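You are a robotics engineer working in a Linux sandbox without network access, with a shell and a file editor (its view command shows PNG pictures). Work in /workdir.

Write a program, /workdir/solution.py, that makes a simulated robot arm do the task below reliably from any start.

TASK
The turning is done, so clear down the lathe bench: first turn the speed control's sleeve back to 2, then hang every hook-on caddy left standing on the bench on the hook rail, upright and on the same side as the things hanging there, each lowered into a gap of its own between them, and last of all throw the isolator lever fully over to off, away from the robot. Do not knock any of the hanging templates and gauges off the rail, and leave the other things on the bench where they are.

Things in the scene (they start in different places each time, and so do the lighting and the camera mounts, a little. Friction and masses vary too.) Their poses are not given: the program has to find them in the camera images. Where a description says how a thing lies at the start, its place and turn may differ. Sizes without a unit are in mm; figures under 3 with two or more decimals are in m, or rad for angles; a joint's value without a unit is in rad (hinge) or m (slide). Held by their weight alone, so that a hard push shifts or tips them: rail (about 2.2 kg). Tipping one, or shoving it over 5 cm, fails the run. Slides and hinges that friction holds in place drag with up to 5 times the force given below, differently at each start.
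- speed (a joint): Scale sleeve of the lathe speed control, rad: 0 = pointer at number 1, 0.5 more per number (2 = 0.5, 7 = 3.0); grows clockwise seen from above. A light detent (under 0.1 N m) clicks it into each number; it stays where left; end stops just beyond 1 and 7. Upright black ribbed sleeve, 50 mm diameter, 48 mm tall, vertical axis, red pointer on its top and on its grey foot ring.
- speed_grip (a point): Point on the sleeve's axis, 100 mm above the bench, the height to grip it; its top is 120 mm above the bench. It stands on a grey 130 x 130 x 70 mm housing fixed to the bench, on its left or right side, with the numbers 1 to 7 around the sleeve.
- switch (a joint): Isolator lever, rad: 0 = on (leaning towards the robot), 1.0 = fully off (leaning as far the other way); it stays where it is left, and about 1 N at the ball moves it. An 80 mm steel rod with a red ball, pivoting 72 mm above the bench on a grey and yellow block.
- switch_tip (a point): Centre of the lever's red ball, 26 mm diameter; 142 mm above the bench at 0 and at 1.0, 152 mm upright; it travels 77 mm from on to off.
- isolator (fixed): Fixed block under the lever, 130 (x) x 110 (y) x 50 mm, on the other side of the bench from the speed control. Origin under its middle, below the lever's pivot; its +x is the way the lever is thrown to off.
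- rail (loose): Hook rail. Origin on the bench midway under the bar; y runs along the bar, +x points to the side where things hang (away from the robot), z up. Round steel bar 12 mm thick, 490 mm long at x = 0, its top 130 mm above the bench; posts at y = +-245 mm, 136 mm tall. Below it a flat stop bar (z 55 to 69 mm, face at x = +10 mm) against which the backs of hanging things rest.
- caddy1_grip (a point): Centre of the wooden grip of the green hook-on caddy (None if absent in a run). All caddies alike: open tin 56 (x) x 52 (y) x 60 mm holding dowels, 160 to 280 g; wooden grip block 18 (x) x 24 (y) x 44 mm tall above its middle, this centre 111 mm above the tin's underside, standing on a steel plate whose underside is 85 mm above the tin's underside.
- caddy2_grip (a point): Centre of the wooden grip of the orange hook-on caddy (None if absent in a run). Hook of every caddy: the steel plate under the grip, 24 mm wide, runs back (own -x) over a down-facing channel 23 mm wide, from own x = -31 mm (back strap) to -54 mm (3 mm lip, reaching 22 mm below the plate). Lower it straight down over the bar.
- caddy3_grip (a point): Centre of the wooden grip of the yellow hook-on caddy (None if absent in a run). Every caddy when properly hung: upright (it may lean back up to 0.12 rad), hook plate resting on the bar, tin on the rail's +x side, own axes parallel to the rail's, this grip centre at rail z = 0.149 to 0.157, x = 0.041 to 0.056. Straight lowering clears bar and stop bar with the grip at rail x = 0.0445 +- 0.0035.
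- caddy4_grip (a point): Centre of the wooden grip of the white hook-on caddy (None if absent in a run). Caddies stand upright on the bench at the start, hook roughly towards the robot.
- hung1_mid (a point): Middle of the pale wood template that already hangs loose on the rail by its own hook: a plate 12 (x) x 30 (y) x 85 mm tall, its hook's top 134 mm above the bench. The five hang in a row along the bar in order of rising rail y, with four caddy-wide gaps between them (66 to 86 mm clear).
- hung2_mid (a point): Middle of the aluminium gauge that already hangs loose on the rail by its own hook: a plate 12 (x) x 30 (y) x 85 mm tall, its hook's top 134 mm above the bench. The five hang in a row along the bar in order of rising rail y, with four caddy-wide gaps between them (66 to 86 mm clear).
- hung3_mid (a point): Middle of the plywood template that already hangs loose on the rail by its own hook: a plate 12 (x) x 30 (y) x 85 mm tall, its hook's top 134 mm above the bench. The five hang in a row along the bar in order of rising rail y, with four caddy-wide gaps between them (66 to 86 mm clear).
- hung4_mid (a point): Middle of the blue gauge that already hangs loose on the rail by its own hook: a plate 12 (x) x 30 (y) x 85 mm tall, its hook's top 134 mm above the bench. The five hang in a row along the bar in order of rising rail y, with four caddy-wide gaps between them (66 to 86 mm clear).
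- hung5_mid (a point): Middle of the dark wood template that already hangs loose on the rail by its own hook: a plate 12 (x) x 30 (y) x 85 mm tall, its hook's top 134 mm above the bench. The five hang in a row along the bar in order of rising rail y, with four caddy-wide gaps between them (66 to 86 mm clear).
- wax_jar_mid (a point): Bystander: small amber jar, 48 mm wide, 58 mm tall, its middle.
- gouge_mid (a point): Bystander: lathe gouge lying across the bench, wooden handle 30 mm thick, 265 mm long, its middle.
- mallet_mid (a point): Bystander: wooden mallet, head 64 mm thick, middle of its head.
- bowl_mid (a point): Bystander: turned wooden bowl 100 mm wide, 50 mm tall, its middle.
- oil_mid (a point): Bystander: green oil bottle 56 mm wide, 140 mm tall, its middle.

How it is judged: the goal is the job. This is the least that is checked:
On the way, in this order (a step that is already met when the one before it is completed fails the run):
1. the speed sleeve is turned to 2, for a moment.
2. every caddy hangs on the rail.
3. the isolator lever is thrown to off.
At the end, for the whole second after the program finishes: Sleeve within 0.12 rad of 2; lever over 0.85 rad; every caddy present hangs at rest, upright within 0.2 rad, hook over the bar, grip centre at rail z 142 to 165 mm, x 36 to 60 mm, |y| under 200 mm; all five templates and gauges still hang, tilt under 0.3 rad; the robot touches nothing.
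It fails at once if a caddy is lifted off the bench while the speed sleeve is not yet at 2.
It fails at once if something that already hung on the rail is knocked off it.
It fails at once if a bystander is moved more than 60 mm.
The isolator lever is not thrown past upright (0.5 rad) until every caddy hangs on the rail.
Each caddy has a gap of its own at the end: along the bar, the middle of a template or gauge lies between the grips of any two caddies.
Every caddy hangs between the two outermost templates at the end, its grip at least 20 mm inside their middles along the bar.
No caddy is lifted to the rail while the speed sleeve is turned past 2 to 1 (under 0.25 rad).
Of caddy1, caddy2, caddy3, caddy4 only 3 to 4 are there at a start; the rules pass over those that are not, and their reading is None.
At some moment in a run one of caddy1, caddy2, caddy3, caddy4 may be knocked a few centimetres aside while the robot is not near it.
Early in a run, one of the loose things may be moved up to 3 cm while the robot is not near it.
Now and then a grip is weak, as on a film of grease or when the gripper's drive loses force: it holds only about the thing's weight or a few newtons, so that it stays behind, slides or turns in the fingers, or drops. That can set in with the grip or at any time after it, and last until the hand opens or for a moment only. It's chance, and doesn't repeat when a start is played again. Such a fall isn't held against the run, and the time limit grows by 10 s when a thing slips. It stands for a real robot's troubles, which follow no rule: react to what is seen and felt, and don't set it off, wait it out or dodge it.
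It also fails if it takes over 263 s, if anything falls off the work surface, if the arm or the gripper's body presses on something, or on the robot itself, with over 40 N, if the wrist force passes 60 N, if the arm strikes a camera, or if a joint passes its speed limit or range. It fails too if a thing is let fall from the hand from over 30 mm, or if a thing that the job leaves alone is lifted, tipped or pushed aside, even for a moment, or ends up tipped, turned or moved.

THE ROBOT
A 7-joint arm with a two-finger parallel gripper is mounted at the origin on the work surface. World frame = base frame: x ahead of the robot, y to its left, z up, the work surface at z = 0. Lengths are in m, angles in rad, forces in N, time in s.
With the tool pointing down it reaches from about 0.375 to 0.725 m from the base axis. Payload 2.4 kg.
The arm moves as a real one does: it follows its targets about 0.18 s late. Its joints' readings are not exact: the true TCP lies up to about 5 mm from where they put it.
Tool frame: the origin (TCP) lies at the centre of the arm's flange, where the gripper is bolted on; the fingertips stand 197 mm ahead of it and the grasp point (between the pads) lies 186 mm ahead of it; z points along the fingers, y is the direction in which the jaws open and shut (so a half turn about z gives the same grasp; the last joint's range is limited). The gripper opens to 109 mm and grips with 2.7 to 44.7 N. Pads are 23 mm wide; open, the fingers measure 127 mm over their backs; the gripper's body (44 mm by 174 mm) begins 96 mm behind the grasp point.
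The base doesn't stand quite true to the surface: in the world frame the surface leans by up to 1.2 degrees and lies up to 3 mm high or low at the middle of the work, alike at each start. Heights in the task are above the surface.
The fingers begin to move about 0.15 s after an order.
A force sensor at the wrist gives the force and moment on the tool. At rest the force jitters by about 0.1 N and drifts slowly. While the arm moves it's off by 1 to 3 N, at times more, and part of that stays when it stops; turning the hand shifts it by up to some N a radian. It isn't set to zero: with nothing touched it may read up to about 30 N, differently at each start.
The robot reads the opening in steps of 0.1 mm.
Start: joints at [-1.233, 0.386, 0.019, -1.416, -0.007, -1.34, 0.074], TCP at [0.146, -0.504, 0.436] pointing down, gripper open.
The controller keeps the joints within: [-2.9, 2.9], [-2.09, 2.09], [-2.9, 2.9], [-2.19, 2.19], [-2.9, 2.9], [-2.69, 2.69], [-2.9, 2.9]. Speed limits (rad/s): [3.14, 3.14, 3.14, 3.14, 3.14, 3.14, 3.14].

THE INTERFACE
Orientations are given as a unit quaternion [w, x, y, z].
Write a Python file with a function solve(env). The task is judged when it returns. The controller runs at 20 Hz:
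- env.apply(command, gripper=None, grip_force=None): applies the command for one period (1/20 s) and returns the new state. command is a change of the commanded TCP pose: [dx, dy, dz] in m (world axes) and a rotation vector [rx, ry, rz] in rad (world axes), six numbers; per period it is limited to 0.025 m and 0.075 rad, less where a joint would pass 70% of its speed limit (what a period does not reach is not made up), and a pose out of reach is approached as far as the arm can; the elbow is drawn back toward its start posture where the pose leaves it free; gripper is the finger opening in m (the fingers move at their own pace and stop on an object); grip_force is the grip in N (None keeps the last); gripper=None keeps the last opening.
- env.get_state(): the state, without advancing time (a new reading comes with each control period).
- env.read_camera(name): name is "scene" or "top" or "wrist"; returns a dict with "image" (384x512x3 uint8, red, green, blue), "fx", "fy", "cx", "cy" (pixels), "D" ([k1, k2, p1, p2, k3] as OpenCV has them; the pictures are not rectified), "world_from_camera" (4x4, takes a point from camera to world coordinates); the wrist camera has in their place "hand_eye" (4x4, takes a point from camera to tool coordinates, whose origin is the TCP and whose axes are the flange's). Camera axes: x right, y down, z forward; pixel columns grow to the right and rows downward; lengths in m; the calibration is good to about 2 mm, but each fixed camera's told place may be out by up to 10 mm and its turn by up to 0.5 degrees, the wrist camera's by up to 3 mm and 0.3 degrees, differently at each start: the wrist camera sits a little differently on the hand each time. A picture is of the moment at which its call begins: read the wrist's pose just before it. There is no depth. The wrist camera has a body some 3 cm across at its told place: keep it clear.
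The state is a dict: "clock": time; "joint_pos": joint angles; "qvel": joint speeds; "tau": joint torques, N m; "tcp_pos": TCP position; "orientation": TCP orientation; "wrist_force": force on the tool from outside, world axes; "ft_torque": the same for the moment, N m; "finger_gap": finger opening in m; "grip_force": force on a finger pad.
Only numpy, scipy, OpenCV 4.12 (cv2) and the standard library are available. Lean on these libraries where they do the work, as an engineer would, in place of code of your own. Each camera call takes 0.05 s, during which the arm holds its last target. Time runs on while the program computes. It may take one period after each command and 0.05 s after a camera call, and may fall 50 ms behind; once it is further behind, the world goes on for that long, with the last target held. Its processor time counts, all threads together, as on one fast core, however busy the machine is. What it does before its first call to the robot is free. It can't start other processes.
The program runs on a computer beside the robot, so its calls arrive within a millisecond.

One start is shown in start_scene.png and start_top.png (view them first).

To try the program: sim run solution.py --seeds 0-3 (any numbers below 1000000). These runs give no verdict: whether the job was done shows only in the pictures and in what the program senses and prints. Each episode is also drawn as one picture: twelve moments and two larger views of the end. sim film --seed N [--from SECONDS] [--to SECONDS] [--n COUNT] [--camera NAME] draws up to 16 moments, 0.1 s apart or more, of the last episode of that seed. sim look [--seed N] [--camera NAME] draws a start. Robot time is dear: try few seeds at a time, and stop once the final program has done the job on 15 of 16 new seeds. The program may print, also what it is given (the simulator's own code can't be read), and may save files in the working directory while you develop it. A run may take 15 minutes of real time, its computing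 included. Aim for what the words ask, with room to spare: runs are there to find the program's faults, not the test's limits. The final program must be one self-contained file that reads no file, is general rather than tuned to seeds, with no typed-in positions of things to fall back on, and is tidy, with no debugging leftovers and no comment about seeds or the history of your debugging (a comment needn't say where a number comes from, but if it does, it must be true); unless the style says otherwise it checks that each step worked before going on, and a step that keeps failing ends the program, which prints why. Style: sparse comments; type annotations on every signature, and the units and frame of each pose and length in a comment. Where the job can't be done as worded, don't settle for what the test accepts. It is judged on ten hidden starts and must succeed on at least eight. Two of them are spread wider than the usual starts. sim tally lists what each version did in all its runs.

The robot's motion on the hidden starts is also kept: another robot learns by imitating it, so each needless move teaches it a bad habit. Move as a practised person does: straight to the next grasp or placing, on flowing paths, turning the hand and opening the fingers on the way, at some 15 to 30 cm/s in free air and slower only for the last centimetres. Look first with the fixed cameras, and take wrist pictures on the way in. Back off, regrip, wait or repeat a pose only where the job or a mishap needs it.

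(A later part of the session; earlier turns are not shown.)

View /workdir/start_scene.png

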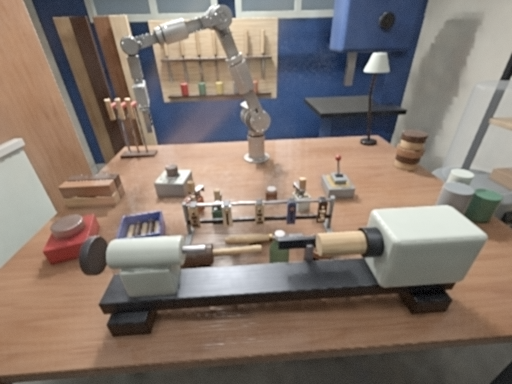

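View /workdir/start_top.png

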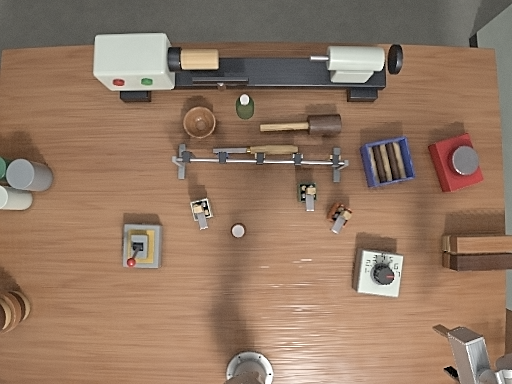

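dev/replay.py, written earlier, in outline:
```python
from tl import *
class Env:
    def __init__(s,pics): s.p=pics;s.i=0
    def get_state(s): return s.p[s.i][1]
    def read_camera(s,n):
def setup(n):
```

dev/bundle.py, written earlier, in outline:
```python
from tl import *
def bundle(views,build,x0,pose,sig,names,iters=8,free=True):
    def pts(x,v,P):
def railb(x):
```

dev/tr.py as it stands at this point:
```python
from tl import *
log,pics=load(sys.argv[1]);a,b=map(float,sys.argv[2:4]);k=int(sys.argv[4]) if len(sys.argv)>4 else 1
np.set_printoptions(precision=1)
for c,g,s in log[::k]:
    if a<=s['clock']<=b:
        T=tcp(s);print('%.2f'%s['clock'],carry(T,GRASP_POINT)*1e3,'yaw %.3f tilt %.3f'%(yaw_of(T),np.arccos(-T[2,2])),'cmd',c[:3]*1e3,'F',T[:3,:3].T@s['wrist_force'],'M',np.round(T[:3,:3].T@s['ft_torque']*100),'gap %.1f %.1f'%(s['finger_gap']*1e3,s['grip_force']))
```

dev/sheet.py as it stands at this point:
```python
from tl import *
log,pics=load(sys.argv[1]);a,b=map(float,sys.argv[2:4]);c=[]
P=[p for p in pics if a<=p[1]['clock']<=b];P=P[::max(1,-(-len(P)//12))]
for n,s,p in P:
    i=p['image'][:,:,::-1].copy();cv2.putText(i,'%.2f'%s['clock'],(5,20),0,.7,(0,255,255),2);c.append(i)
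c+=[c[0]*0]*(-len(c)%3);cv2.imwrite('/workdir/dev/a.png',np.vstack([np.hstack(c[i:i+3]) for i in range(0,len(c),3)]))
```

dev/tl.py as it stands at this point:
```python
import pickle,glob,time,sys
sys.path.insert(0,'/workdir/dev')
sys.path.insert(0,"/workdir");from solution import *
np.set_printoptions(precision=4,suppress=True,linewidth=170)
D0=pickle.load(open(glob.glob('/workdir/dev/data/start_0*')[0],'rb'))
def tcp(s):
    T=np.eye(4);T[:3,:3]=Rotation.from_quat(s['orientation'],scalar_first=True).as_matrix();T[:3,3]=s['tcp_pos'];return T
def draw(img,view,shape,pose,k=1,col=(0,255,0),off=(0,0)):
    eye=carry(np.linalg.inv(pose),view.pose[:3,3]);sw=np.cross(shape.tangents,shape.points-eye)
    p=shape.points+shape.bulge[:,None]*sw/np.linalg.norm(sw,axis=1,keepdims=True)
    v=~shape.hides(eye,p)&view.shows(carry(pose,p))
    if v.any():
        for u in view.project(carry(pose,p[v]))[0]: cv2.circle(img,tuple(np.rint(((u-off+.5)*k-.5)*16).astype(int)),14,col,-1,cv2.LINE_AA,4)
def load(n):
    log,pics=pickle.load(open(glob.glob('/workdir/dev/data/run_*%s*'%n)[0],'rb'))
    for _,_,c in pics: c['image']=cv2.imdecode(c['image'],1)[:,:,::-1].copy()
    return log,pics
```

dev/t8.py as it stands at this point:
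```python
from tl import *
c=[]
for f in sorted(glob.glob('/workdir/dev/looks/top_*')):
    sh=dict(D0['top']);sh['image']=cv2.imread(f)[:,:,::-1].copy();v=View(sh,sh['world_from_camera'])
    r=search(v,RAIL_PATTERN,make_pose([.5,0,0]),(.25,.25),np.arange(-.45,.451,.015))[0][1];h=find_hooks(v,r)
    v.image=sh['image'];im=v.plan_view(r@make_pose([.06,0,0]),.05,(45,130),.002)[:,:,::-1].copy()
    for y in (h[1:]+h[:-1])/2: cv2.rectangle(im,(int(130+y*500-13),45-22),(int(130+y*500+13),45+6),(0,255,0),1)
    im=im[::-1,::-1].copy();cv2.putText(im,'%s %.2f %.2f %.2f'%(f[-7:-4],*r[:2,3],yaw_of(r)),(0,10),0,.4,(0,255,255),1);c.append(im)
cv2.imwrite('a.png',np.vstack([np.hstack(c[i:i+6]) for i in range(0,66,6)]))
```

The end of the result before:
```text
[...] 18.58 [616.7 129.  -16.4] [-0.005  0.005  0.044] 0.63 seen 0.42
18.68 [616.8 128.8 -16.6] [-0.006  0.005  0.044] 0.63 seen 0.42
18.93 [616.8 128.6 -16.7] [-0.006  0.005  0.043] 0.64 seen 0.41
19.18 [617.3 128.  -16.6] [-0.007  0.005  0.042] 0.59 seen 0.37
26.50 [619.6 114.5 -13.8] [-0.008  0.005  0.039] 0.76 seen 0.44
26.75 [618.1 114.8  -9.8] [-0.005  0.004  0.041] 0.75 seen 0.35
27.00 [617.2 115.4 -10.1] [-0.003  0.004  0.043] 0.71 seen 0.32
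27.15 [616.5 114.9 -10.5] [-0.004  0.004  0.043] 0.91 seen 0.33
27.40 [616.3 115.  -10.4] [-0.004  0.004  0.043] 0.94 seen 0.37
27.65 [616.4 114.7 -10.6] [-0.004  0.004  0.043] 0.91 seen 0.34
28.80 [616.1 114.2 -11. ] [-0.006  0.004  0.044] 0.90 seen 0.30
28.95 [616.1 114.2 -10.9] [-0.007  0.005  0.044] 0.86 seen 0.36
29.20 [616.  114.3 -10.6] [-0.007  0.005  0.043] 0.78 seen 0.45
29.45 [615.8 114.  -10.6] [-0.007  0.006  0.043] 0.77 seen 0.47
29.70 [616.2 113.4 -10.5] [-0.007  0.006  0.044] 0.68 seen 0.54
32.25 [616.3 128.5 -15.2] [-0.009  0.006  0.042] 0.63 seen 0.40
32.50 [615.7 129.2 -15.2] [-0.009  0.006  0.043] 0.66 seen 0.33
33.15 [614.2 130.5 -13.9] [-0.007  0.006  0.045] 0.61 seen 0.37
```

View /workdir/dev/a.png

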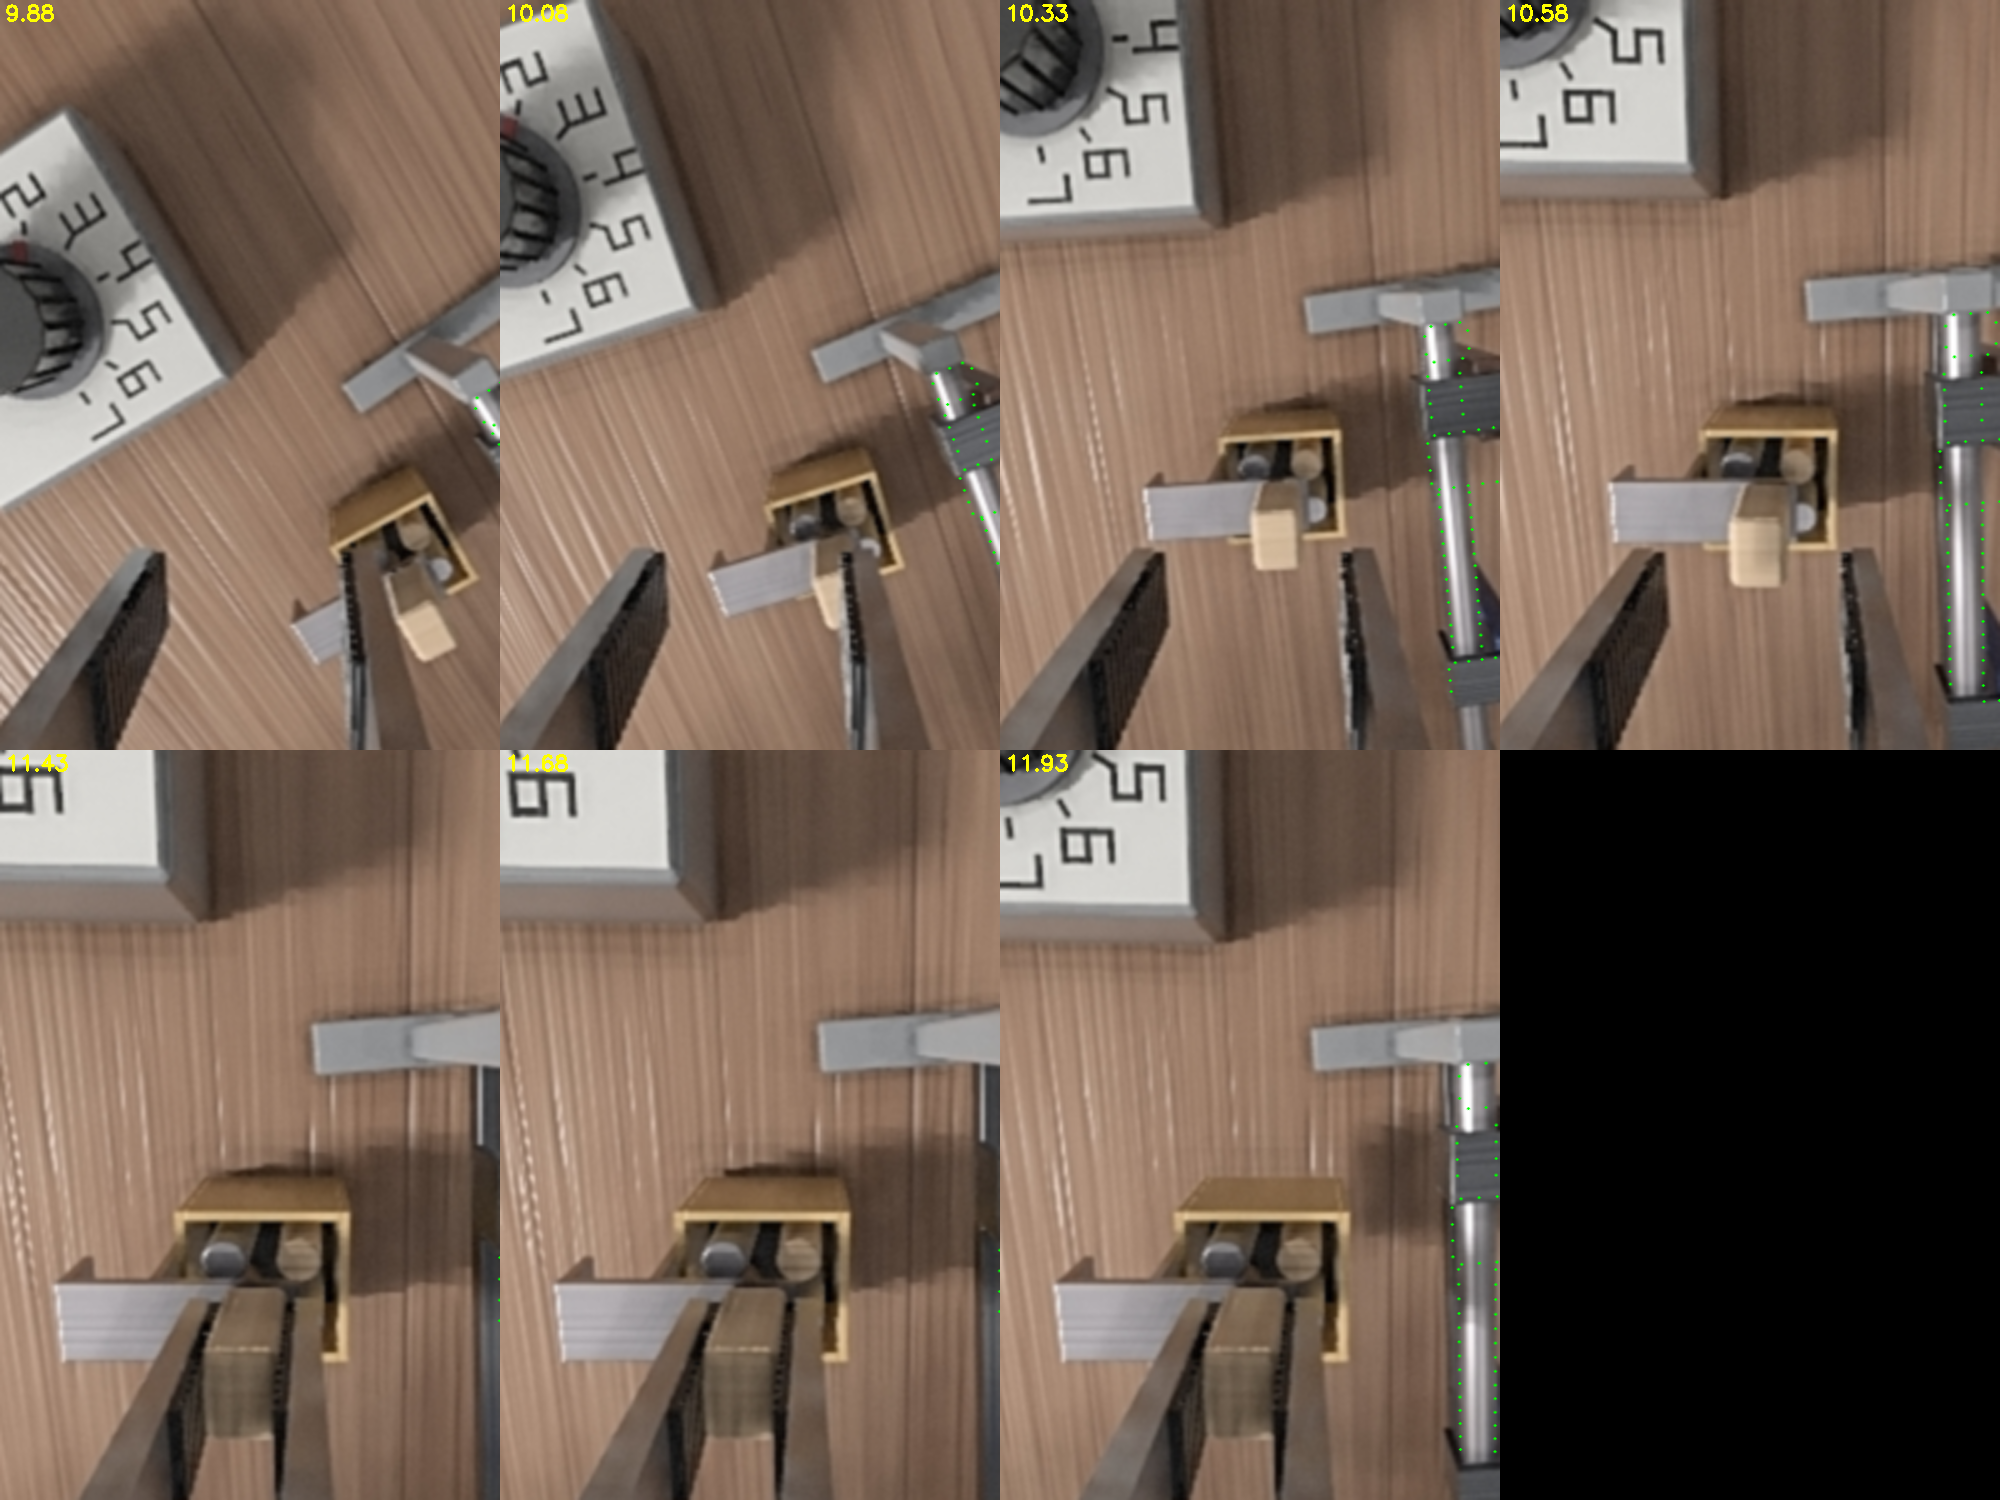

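```bash
cd /workdir/dev; cat > t11.py <<'E'
from tl import *
def shots():
    for n in sorted(glob.glob('/workdir/dev/data/run_*')):
        log,pics=pickle.load(open(n,'rb'));c=pics[1][2];c['image']=cv2.imdecode(c['image'],1)[:,:,::-1].copy();yield n[-8:-4],c
    for f in sorted(glob.glob('/workdir/dev/looks/top_*')):
        sh=dict(D0['top']);sh['image']=cv2.imread(f)[:,:,::-1].copy();yield f[-7:-4],sh
if __name__=='__main__':
  c=[]
  for n,sh in shots():
    v=View(sh,sh['world_from_camera']);r=search(v,RAIL_PATTERN,make_pose([.5,0,0]),(.25,.25),np.arange(-.45,.451,.015))[0][1];h=find_hooks(v,r)
    v.image=sh['image'];im=v.plan_view(r@make_pose([.006,0,0]),.134,(26,266),.001)[:,:,::-1].copy()
    for y in h: cv2.line(im,(int(round(266+y*1000)),0),(int(round(266+y*1000)),9),(0,255,0),1)
    cv2.putText(im,n,(100,50),0,.4,(0,255,255),1);c.append(im)
  c+=[c[0]*0]*(-len(c)%3);cv2.imwrite('a.png',np.vstack([np.hstack(c[i:i+3]) for i in range(0,len(c),3)]))
E
python3 t11.py
```

View /workdir/dev/a.png

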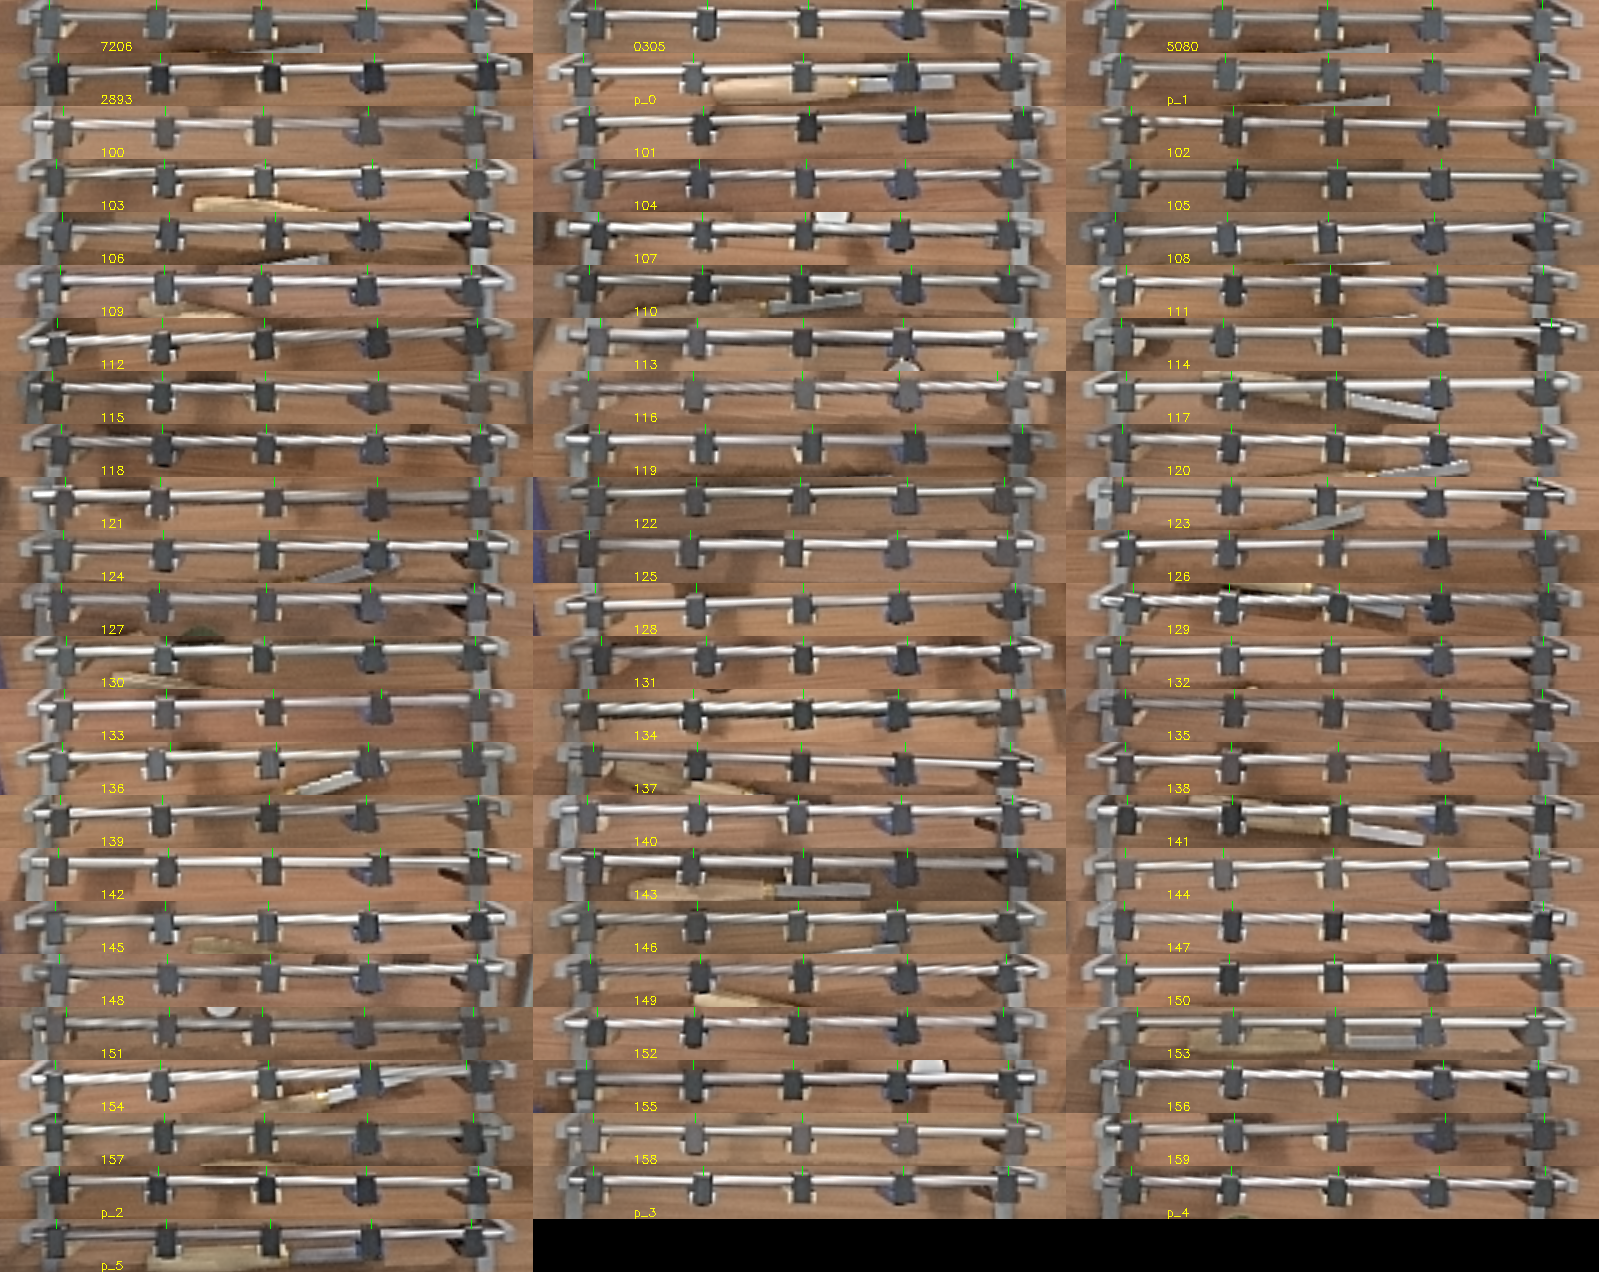

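```bash
cd /workdir/dev; cat > strips.py <<'E'
from replay import *
log,pics,e,j,tops=setup(sys.argv[1]);P=j.rail.pose.copy();P[2,3]=float(sys.argv[2]);c=[]
for i in (1,tops[1],tops[-1]):
    e.i=i;j.arm.state=pics[i][1];v=j.top_view();c.append(v.plan_view(P,.134,(45,560),.0005)[:,:,::-1].copy());print(find_hooks(v,P))
ts=list(map(float,sys.argv[3:]))
for s,v in rail_views(pics,e,j,tops[1]):
    if ts and s['clock']>=ts[0]-.01:
        ts.pop(0);im=v.plan_view(P,.134,(70,560),.0005)[:,:,::-1].copy();cv2.putText(im,'%.2f cam y %.0f'%(s['clock'],carry(np.linalg.inv(P),v.pose[:3,3])[1]*1e3),(5,20),0,.6,(0,255,255),2);c.append(im)
im=np.vstack(c)
for y in range(-250,251,50): cv2.line(im,(560+2*y,0),(560+2*y,len(im)),(0,255,0),1)
cv2.imwrite('a.png',im)
E
python3 strips.py 0305 -.008 10.3 12.58 13.23 18.6 26.5 27.4 28.8 29.4 32.25
```

View /workdir/dev/a.png

```text
[-0.205 -0.094  0.007  0.111  0.217]
[-0.205 -0.094  0.007  0.111  0.217]
[-0.205 -0.094  0.007  0.111  0.217]
```

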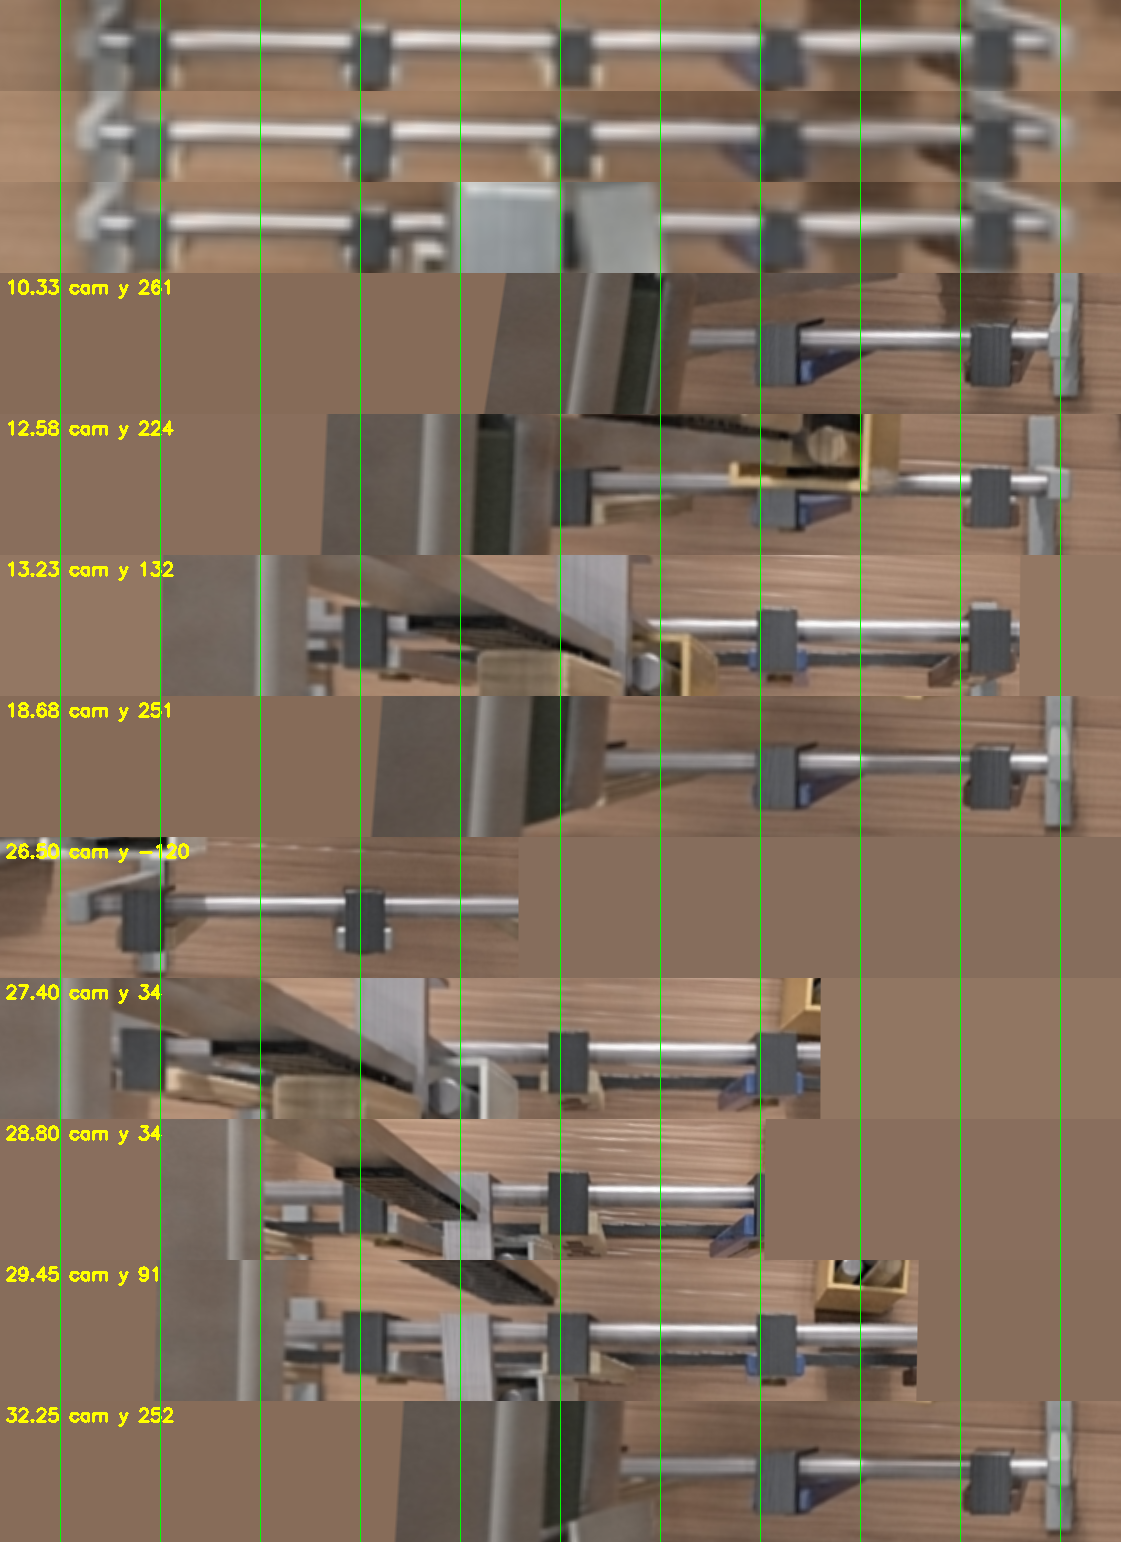

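```bash
cd /workdir/dev; cat > b2.py <<'E'
from replay import *
from bundle import bundle
def railb(x):
    S=Shape(5)
    for s in(-1,1):
        S.edge([0,-235,124],[0,235,124],x[0]*s);S.block(-x[1],x[1],245*s-x[2],245*s+x[2],0,136)
    for y in x[6:]:S.block(x[3],x[4],y-x[5],y+x[5],116,134)
    return S
for n in sys.argv[1:]:
    log,pics,e,j,tops=setup(n);print('==',n,'pad shift',((j.hand_eye-pics[0][2]['hand_eye'])[:3,3]*1e3).round(1),'dial',j.dial.place*1e3)
    V=[]
    for i in range(2,tops[1]+8):
        if pics[i][0]=='wrist':
            e.i=i;v=j.wrist_view()
            if v.shows(carry(j.dial.pose,DIAL.points)).mean()>.5: V.append(v)
    bundle(V,lambda x:Shape(5,30).rectangle(-x[0],x[0],-x[0],x[0],71).loop(ring(x[1],24),120).solid(-22,22,-22,22,70,119),[62.1,24.3],j.dial.pose,[2,2],'h r')
    e.i=tops[1];j.arm.state=pics[e.i][1];P=j.rail.pose.copy();P[2,3]=-.007;h=find_hooks(j.top_view(),j.rail.pose)
    if n=='0305':P[1,3]-=.003
    W=list(rail_views(pics,e,j,tops[1]));V=[v for s,v in W if v.shows(carry(P,j.rail.shape.points)).mean()>.2][:40]
    P=fit(V[3],rail_shape(h),Estimate(P,spread(.005,.001,.003,.02)),(7,5,3,2)).pose
    bundle(V,railb,[5.7,7.3,6.1,-9.4,22,10.1,*h*1e3],P,[2]*11,'r px py hx0 hx1 hw h1 h2 h3 h4 h5')
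    for s,v in W[:25]:
        for c in j.standing:
            if s['finger_gap']>.03: c.follow(v,s['clock'],j.standing)
    print('caddies',[(c.place*1e3).round(1) for c in j.standing if c.fixed_at>0])
E
python3 b2.py 5080 2893 0305 2>&1 | sed 's/support .*//' | grep -v '^ [01]\.'
```

```bash
cd /workdir/dev; python3 tr.py 5080 13.6 15.6; python3 sheet.py 5080 13.4 16.6
```

View /workdir/dev/a.png

```text
== 5080 pad shift [0.1 3.4 2.5] dial [ 486.4774 -405.8181   -5.8741]
[ 485.6631 -405.9251   -3.9517] [0.0103 0.0046 0.3061] 
{'h': 61.75, 'r': 23.92}
off rms [0.6933 0.4455 0.2688]
[633.0137  23.5839  -7.5628] [-0.0029  0.0043  0.0034] 
{'r': 6.01, 'px': 7.41, 'py': 6.69, 'hx0': -8.98, 'hx1': 22.13, 'hw': 9.96, 'h1': -217.39, 'h2': -110.81, 'h3': -5.05, 'h4': 100.24, 'h5': 209.79}
off rms [0.42   0.2595 0.1275]
caddies [array([554.6, -41.2,  -5.5]), array([ 351.4, -295.8,   -1.6])]
== 2893 pad shift [0.9 0.9 1.2] dial [461.0121 370.0536 -13.2073]
[459.3582 368.6499  -9.4807] [-0.0162  0.0169 -0.0187] 
{'h': 61.88, 'r': 23.93}
off rms [0.4088 0.408  0.1945]
[578.94    37.3938  -3.9874] [-0.013   0.0402 -0.0105] 
{'r': 5.26, 'px': 8.28, 'py': 5.65, 'hx0': -9.06, 'hx1': 23.3, 'hw': 10.12, 'h1': -211.0, 'h2': -106.74, 'h3': 3.66, 'h4': 104.22, 'h5': 216.77}
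off rms [0.6309 0.563  0.2593]
caddies [array([424.9,  81. ,  -5.8]), array([508.1,  10.4,  -8.1]), array([387. , 220.6,  -6.1])]
== 0305 pad shift [-0.9  1.1  2.8] dial [459.5437 479.2257 -13.0694]
[458.2207 477.4058  -7.913 ] [-0.0106  0.0193 -0.0412] 
{'h': 61.13, 'r': 23.99}
off rms [0.3101 0.1865 0.2432]
[619.153  111.9086  -7.2833] [-0.0087 -0.0167  0.045 ] 
{'r': 5.29, 'px': 6.82, 'py': 4.76, 'hx0': -9.58, 'hx1': 21.41, 'hw': 10.16, 'h1': -202.99, 'h2': -92.49, 'h3': 8.81, 'h4': 113.67, 'h5': 220.75}
off rms [0.4188 0.2668 0.1491]
caddies [array([540.4, 289.1,  -8. ])]
```

```text
13.64 [556.1 -40.6 109.8] yaw 1.354 tilt 0.006 cmd [-0.   0.  -0.1] F [-0.9 -2.4  5.8] M [ 4. -9. -3.] gap 48.0 0.0
13.69 [556.1 -40.4 108. ] yaw 1.355 tilt 0.006 cmd [-0.   0.  -0.1] F [-0.9 -2.3  5.5] M [ 5. -9. -4.] gap 48.0 0.0
13.74 [556.  -40.3 106.9] yaw 1.355 tilt 0.005 cmd [-0.   0.  -0.1] F [-0.9 -2.2  5. ] M [ 4. -8. -4.] gap 48.0 0.0
13.79 [555.9 -40.2 106.1] yaw 1.355 tilt 0.005 cmd [-0.  0. -0.] F [-0.7 -2.3  5.5] M [ 3. -8. -4.] gap 44.8 0.0
13.84 [555.8 -40.2 105.6] yaw 1.355 tilt 0.005 cmd [-0.  0. -0.] F [-0.8 -2.4  5.7] M [ 4. -9. -3.] gap 38.9 0.0
13.89 [555.8 -40.1 105.2] yaw 1.356 tilt 0.005 cmd [-0.  0. -0.] F [-0.9 -2.4  5.5] M [  4. -10.  -4.] gap 32.1 0.0
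13.94 [555.7 -40.  104.9] yaw 1.356 tilt 0.005 cmd [-0.  0. -0.] F [-0.7 -2.6  5.4] M [ 4. -9. -4.] gap 24.9 0.0
13.99 [555.6 -40.  104.7] yaw 1.356 tilt 0.004 cmd [ 0. -0. -0.] F [-0.3 -0.4  2.8] M [33. -3. -4.] gap 17.9 23.8
14.04 [555.5 -40.  104.8] yaw 1.356 tilt 0.004 cmd [ 0. -0. -0.] F [-0.7 -2.7  1.3] M [25. -5. -4.] gap 17.9 35.0
14.09 [555.5 -40.  104.8] yaw 1.356 tilt 0.004 cmd [ 0. -0.  1.] F [-0.6 -2.7  1.6] M [20. -4. -3.] gap 17.9 35.0
14.19 [555.2 -39.9 104.7] yaw 1.356 tilt 0.004 cmd [ 0. -0.  6.] F [-0.8 -2.9  2.1] M [21. -8. -2.] gap 17.9 26.2
14.24 [555.  -39.9 104.8] yaw 1.356 tilt 0.003 cmd [ 0.  -0.   7.8] F [-0.6 -2.5  5.4] M [ 2. -9. -3.] gap 18.0 8.8
14.29 [554.9 -39.8 105.5] yaw 1.356 tilt 0.002 cmd [ 0.  -0.  10.1] F [-0.4 -2.   6.5] M [-16.  -8.  -4.] gap 18.0 7.6
14.34 [554.2 -39.8 109.3] yaw 1.356 tilt 0.002 cmd [ 0.  -0.  16.5] F [-1.  -2.9  6.4] M [ 2. -8. -4.] gap 18.0 7.5
14.44 [554.2 -40.  125.4] yaw 1.356 tilt 0.003 cmd [ 0.  -0.  16.5] F [-0.4 -3.   6.4] M [  3. -10.  -4.] gap 18.0 7.5
14.49 [554.4 -40.  133.8] yaw 1.356 tilt 0.002 cmd [ 0. -0. 11.] F [ 0.1 -2.8  7.1] M [ 2. -9. -4.] gap 17.9 7.5
14.54 [554.4 -40.2 143.6] yaw 1.356 tilt 0.003 cmd [ 0. -0. 11.] F [-0.3 -2.6  5.5] M [ 3. -9. -3.] gap 11.6 0.0
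14.59 [554.4 -40.3 154.4] yaw 1.356 tilt 0.003 cmd [0. 0. 0.] F [-0.7 -2.7  5.6] M [ 3. -9. -4.] gap 4.1 0.0
14.64 [554.6 -40.1 164.3] yaw 1.356 tilt 0.002 cmd [0. 0. 0.] F [-0.4 -2.6  3.5] M [ 4. -7. -4.] gap 1.4 0.0
14.69 [555.1 -40.1 171.3] yaw 1.356 tilt 0.001 cmd [0. 0. 0.] F [-1.1 -2.1  4.4] M [ 3. -8. -4.] gap 0.5 0.0
14.74 [555.1 -40.  175.7] yaw 1.356 tilt 0.000 cmd [0.  0.  0.1] F [-1.3 -2.5  4.2] M [ 3. -8. -3.] gap 3.6 0.0
14.79 [554.9 -39.9 178.5] yaw 1.356 tilt 0.000 cmd [ 0.  -0.   0.1] F [-1.1 -1.9  4.8] M [ 4. -8. -3.] gap 9.6 0.0
14.84 [554.8 -39.9 180.2] yaw 1.356 tilt 0.000 cmd [ 0.  -0.   0.1] F [-0.6 -2.4  4.6] M [ 4. -9. -3.] gap 16.4 0.0
14.89 [554.9 -39.8 181.4] yaw 1.357 tilt 0.001 cmd [ 0.  -0.   0.1] F [-0.9 -2.3  5.1] M [ 3. -9. -4.] gap 23.6 0.0
14.99 [555.2 -39.6 182.7] yaw 1.357 tilt 0.002 cmd [ 0.  -0.   3.4] F [-0.8 -2.5  5. ] M [ 3. -8. -3.] gap 38.2 0.0
15.04 [555.2 -39.6 183.5] yaw 1.357 tilt 0.002 cmd [ 0.  -0.   5.6] F [-0.9 -2.4  5.4] M [ 4. -9. -4.] gap 44.4 0.0
15.09 [555.1 -39.7 185.2] yaw 1.357 tilt 0.002 cmd [-0.3  0.1  7.5] F [-1.4 -2.4  5.2] M [ 4. -9. -4.] gap 46.8 0.0
15.19 [555.5 -39.9 192.8] yaw 1.356 tilt 0.003 cmd [-0.9  0.2 -3.8] F [-1.3 -2.7  5.5] M [ 4. -9. -3.] gap 47.9 0.0
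15.24 [555.7 -40.1 195.8] yaw 1.356 tilt 0.005 cmd [-0.2  0.1 -7.8] F [-0.7 -2.3  4.6] M [ 3. -9. -4.] gap 48.0 0.0
15.29 [555.7 -40.3 196.3] yaw 1.356 tilt 0.006 cmd [-0.   0.  -8.5] F [-0.9 -3.5  4.7] M [ 13. -10.  -3.] gap 48.0 0.0
15.34 [556.8 -40.3 194.9] yaw 1.356 tilt 0.011 cmd [ -0.    0.  -12.7] F [-1.2 -2.2  5. ] M [ 3. -9. -3.] gap 48.0 0.0
15.44 [556.5 -40.1 184. ] yaw 1.356 tilt 0.012 cmd [ -0.   -0.  -12.7] F [-1.3 -2.3  4.5] M [ 3. -8. -4.] gap 48.0 0.0
15.49 [555.5 -40.  177.4] yaw 1.357 tilt 0.009 cmd [-0.  -0.  -8.5] F [-1.3 -3.3  4.6] M [11. -9. -3.] gap 48.0 0.0
15.54 [555.7 -40.1 169.8] yaw 1.357 tilt 0.010 cmd [-0.   0.  -8.5] F [-0.9 -3.   4.8] M [ 4. -9. -4.] gap 48.0 0.0
15.59 [555.6 -40.  161.6] yaw 1.357 tilt 0.009 cmd [ -0.    0.  -12.8] F [-1.  -3.4  5.2] M [ 4. -9. -3.] gap 48.0 0.0
```

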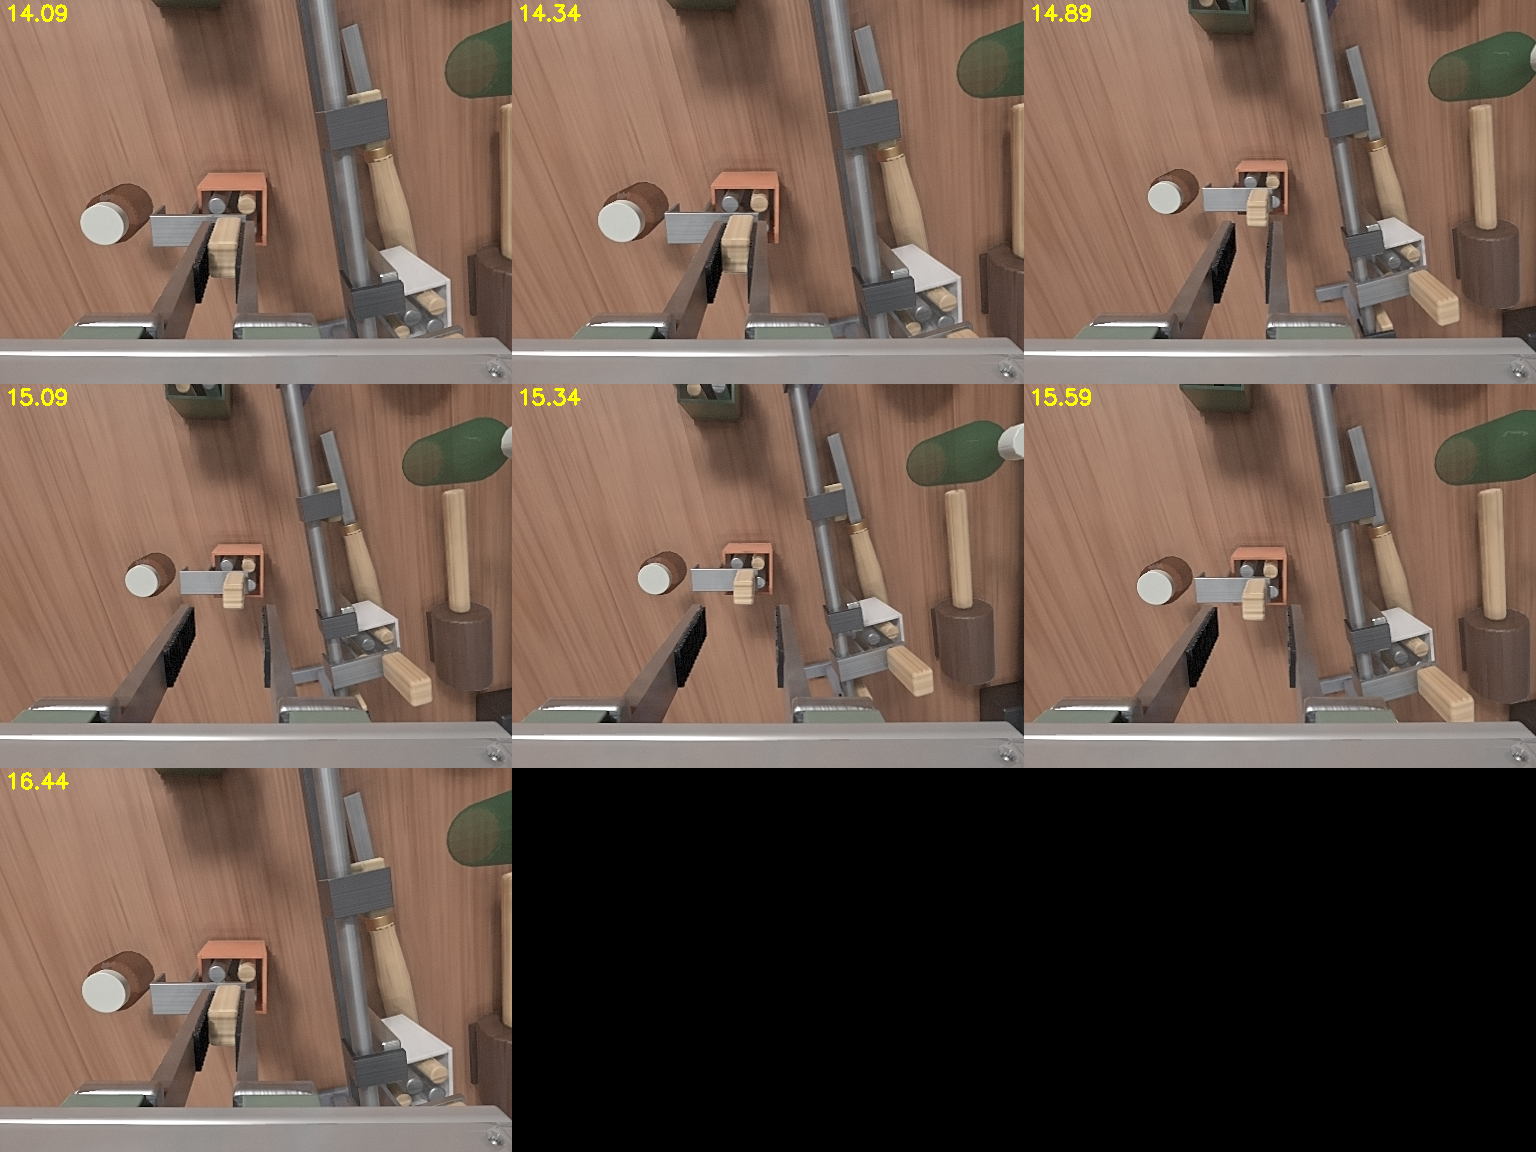

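```bash
cd /workdir/dev; python3 replay.py 2893 23.2 25.1; python3 strips.py 2893 -.008 12.6 13.2 14 18.5 19.2 20 23.5 24.2 25; cp a.png b.png;  python3 replay.py 2893 23.2 25.1 >/dev/null
```

View /workdir/dev/b.png

```text
shift [-0.0111 -0.001  -0.0132] rail [ 0.5859  0.0406 -0.0132] [-0.1605 -0.054   0.054   0.1625]
10.14 [584.1  36.3  -7.1] [ 0.001 -0.    -0.01 ] 0.65 seen 0.43
10.39 [583.9  36.4  -7.1] [ 0.001 -0.001 -0.01 ] 0.62 seen 0.34
11.94 [584.8  36.3  -6.5] [ 0.001  0.    -0.01 ] 0.66 seen 0.40
12.19 [585.6  36.5  -6.3] [ 0.001  0.001 -0.011] 0.65 seen 0.42
12.44 [586.2  36.9  -6.3] [ 0.     0.    -0.011] 0.61 seen 0.40
12.84 [586.4  37.   -6.2] [-0.002  0.    -0.014] 0.67 seen 0.18
13.09 [586.3  37.7  -6.3] [-0.002 -0.    -0.014] 0.81 seen 0.20
13.34 [586.5  38.1  -6.4] [-0.002 -0.    -0.013] 0.75 seen 0.20
14.59 [586.1  37.6  -6.7] [-0.002 -0.001 -0.012] 0.78 seen 0.20
14.74 [586.3  37.6  -6.6] [-0.003 -0.001 -0.012] 0.77 seen 0.25
14.99 [585.4  37.4  -6.7] [-0.003 -0.001 -0.014] 0.79 seen 0.30
15.24 [585.2  36.7  -6.8] [-0.003 -0.001 -0.015] 0.68 seen 0.42
15.49 [585.4  36.2  -6.8] [-0.004 -0.001 -0.014] 0.60 seen 0.40
15.69 [585.1  36.3  -7. ] [-0.004 -0.002 -0.013] 0.57 seen 0.48
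15.94 [586.   36.1  -6.9] [-0.005 -0.002 -0.014] 0.69 seen 0.43
16.19 [586.2  36.   -6.6] [-0.005 -0.002 -0.013] 0.73 seen 0.29
17.54 [587.   35.8  -6.4] [-0.005 -0.003 -0.014] 0.67 seen 0.24
17.74 [587.1  35.9  -6.4] [-0.005 -0.003 -0.014] 0.66 seen 0.41
17.99 [587.3  36.2  -6.4] [-0.005 -0.003 -0.014] 0.60 seen 0.57
18.49 [588.3  36.7  -6.8] [-0.005 -0.003 -0.016] 0.70 seen 0.56
18.74 [588.3  37.3  -6.9] [-0.005 -0.004 -0.013] 0.60 seen 0.36
18.99 [587.4  37.2  -7.4] [-0.006 -0.004 -0.013] 0.80 seen 0.36
19.24 [587.3  37.2  -7.6] [-0.006 -0.004 -0.012] 0.82 seen 0.34
19.49 [587.3  37.1  -7.9] [-0.005 -0.004 -0.012] 0.83 seen 0.28
20.49 [586.9  37.2  -8.1] [-0.005 -0.004 -0.012] 0.78 seen 0.28
20.64 [586.5  37.8  -9.4] [-0.002 -0.003 -0.013] 0.74 seen 0.33
20.89 [585.7  37.3 -10. ] [-0.002 -0.002 -0.015] 0.76 seen 0.42
21.14 [585.8  37.4 -10.6] [-0.    -0.002 -0.017] 0.77 seen 0.49
21.29 [587.   37.7 -11.1] [ 0.001 -0.002 -0.018] 0.73 seen 0.37
21.54 [588.   38.3 -11.7] [ 0.001 -0.002 -0.013] 0.72 seen 0.51
21.79 [587.9  38.4 -11.7] [ 0.002 -0.002 -0.012] 0.71 seen 0.39
22.64 [588.4  37.8 -11.4] [ 0.002 -0.002 -0.012] 0.57 seen 0.29
22.89 [588.4  37.6 -11.2] [ 0.001 -0.002 -0.011] 0.58 seen 0.29
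23.14 [588.2  38.1 -10.9] [ 0.002 -0.002 -0.01 ] 0.64 seen 0.41
23.29 [588.3  38.5 -10.9] [ 0.002 -0.002 -0.012] 0.71 seen 0.49
23.54 [588.7  38.8 -11.2] [ 0.001 -0.002 -0.012] 0.77 seen 0.57
23.79 [588.7  38.8 -11.5] [ 0.001 -0.002 -0.013] 0.64 seen 0.44
23.99 [587.9  39.2 -11.8] [-0.    -0.002 -0.013] 0.66 seen 0.36
24.24 [587.   40.  -12.2] [-0.001 -0.002 -0.014] 0.83 seen 0.38
24.49 [586.6  40.2 -12.2] [-0.001 -0.002 -0.014] 0.81 seen 0.34
25.59 [586.1  39.4 -11.7] [-0.002 -0.001 -0.014] 0.82 seen 0.29
25.69 [586.2  39.1 -11.5] [-0.002 -0.001 -0.014] 0.74 seen 0.36
25.79 [586.2  39.2 -11.7] [-0.003  0.    -0.014] 0.73 seen 0.39
25.89 [586.1  39.6 -11.7] [-0.004  0.001 -0.015] 0.75 seen 0.40
26.14 [586.1  39.3 -11.7] [-0.004  0.001 -0.015] 0.73 seen 0.37
26.39 [587.   39.5 -11.5] [-0.004  0.001 -0.014] 0.65 seen 0.38
26.64 [588.2  39.2 -11.3] [-0.004  0.001 -0.014] 0.67 seen 0.44
26.89 [589.1  38.5 -11.1] [-0.005  0.001 -0.012] 0.71 seen 0.35
27.14 [589.8  38.5 -10.9] [-0.005  0.001 -0.011] 0.65 seen 0.21
[-0.21  -0.108  0.003  0.104  0.217]
[-0.21  -0.11   0.003  0.104  0.218]
[-0.21  -0.108  0.008  0.104  0.217]
```

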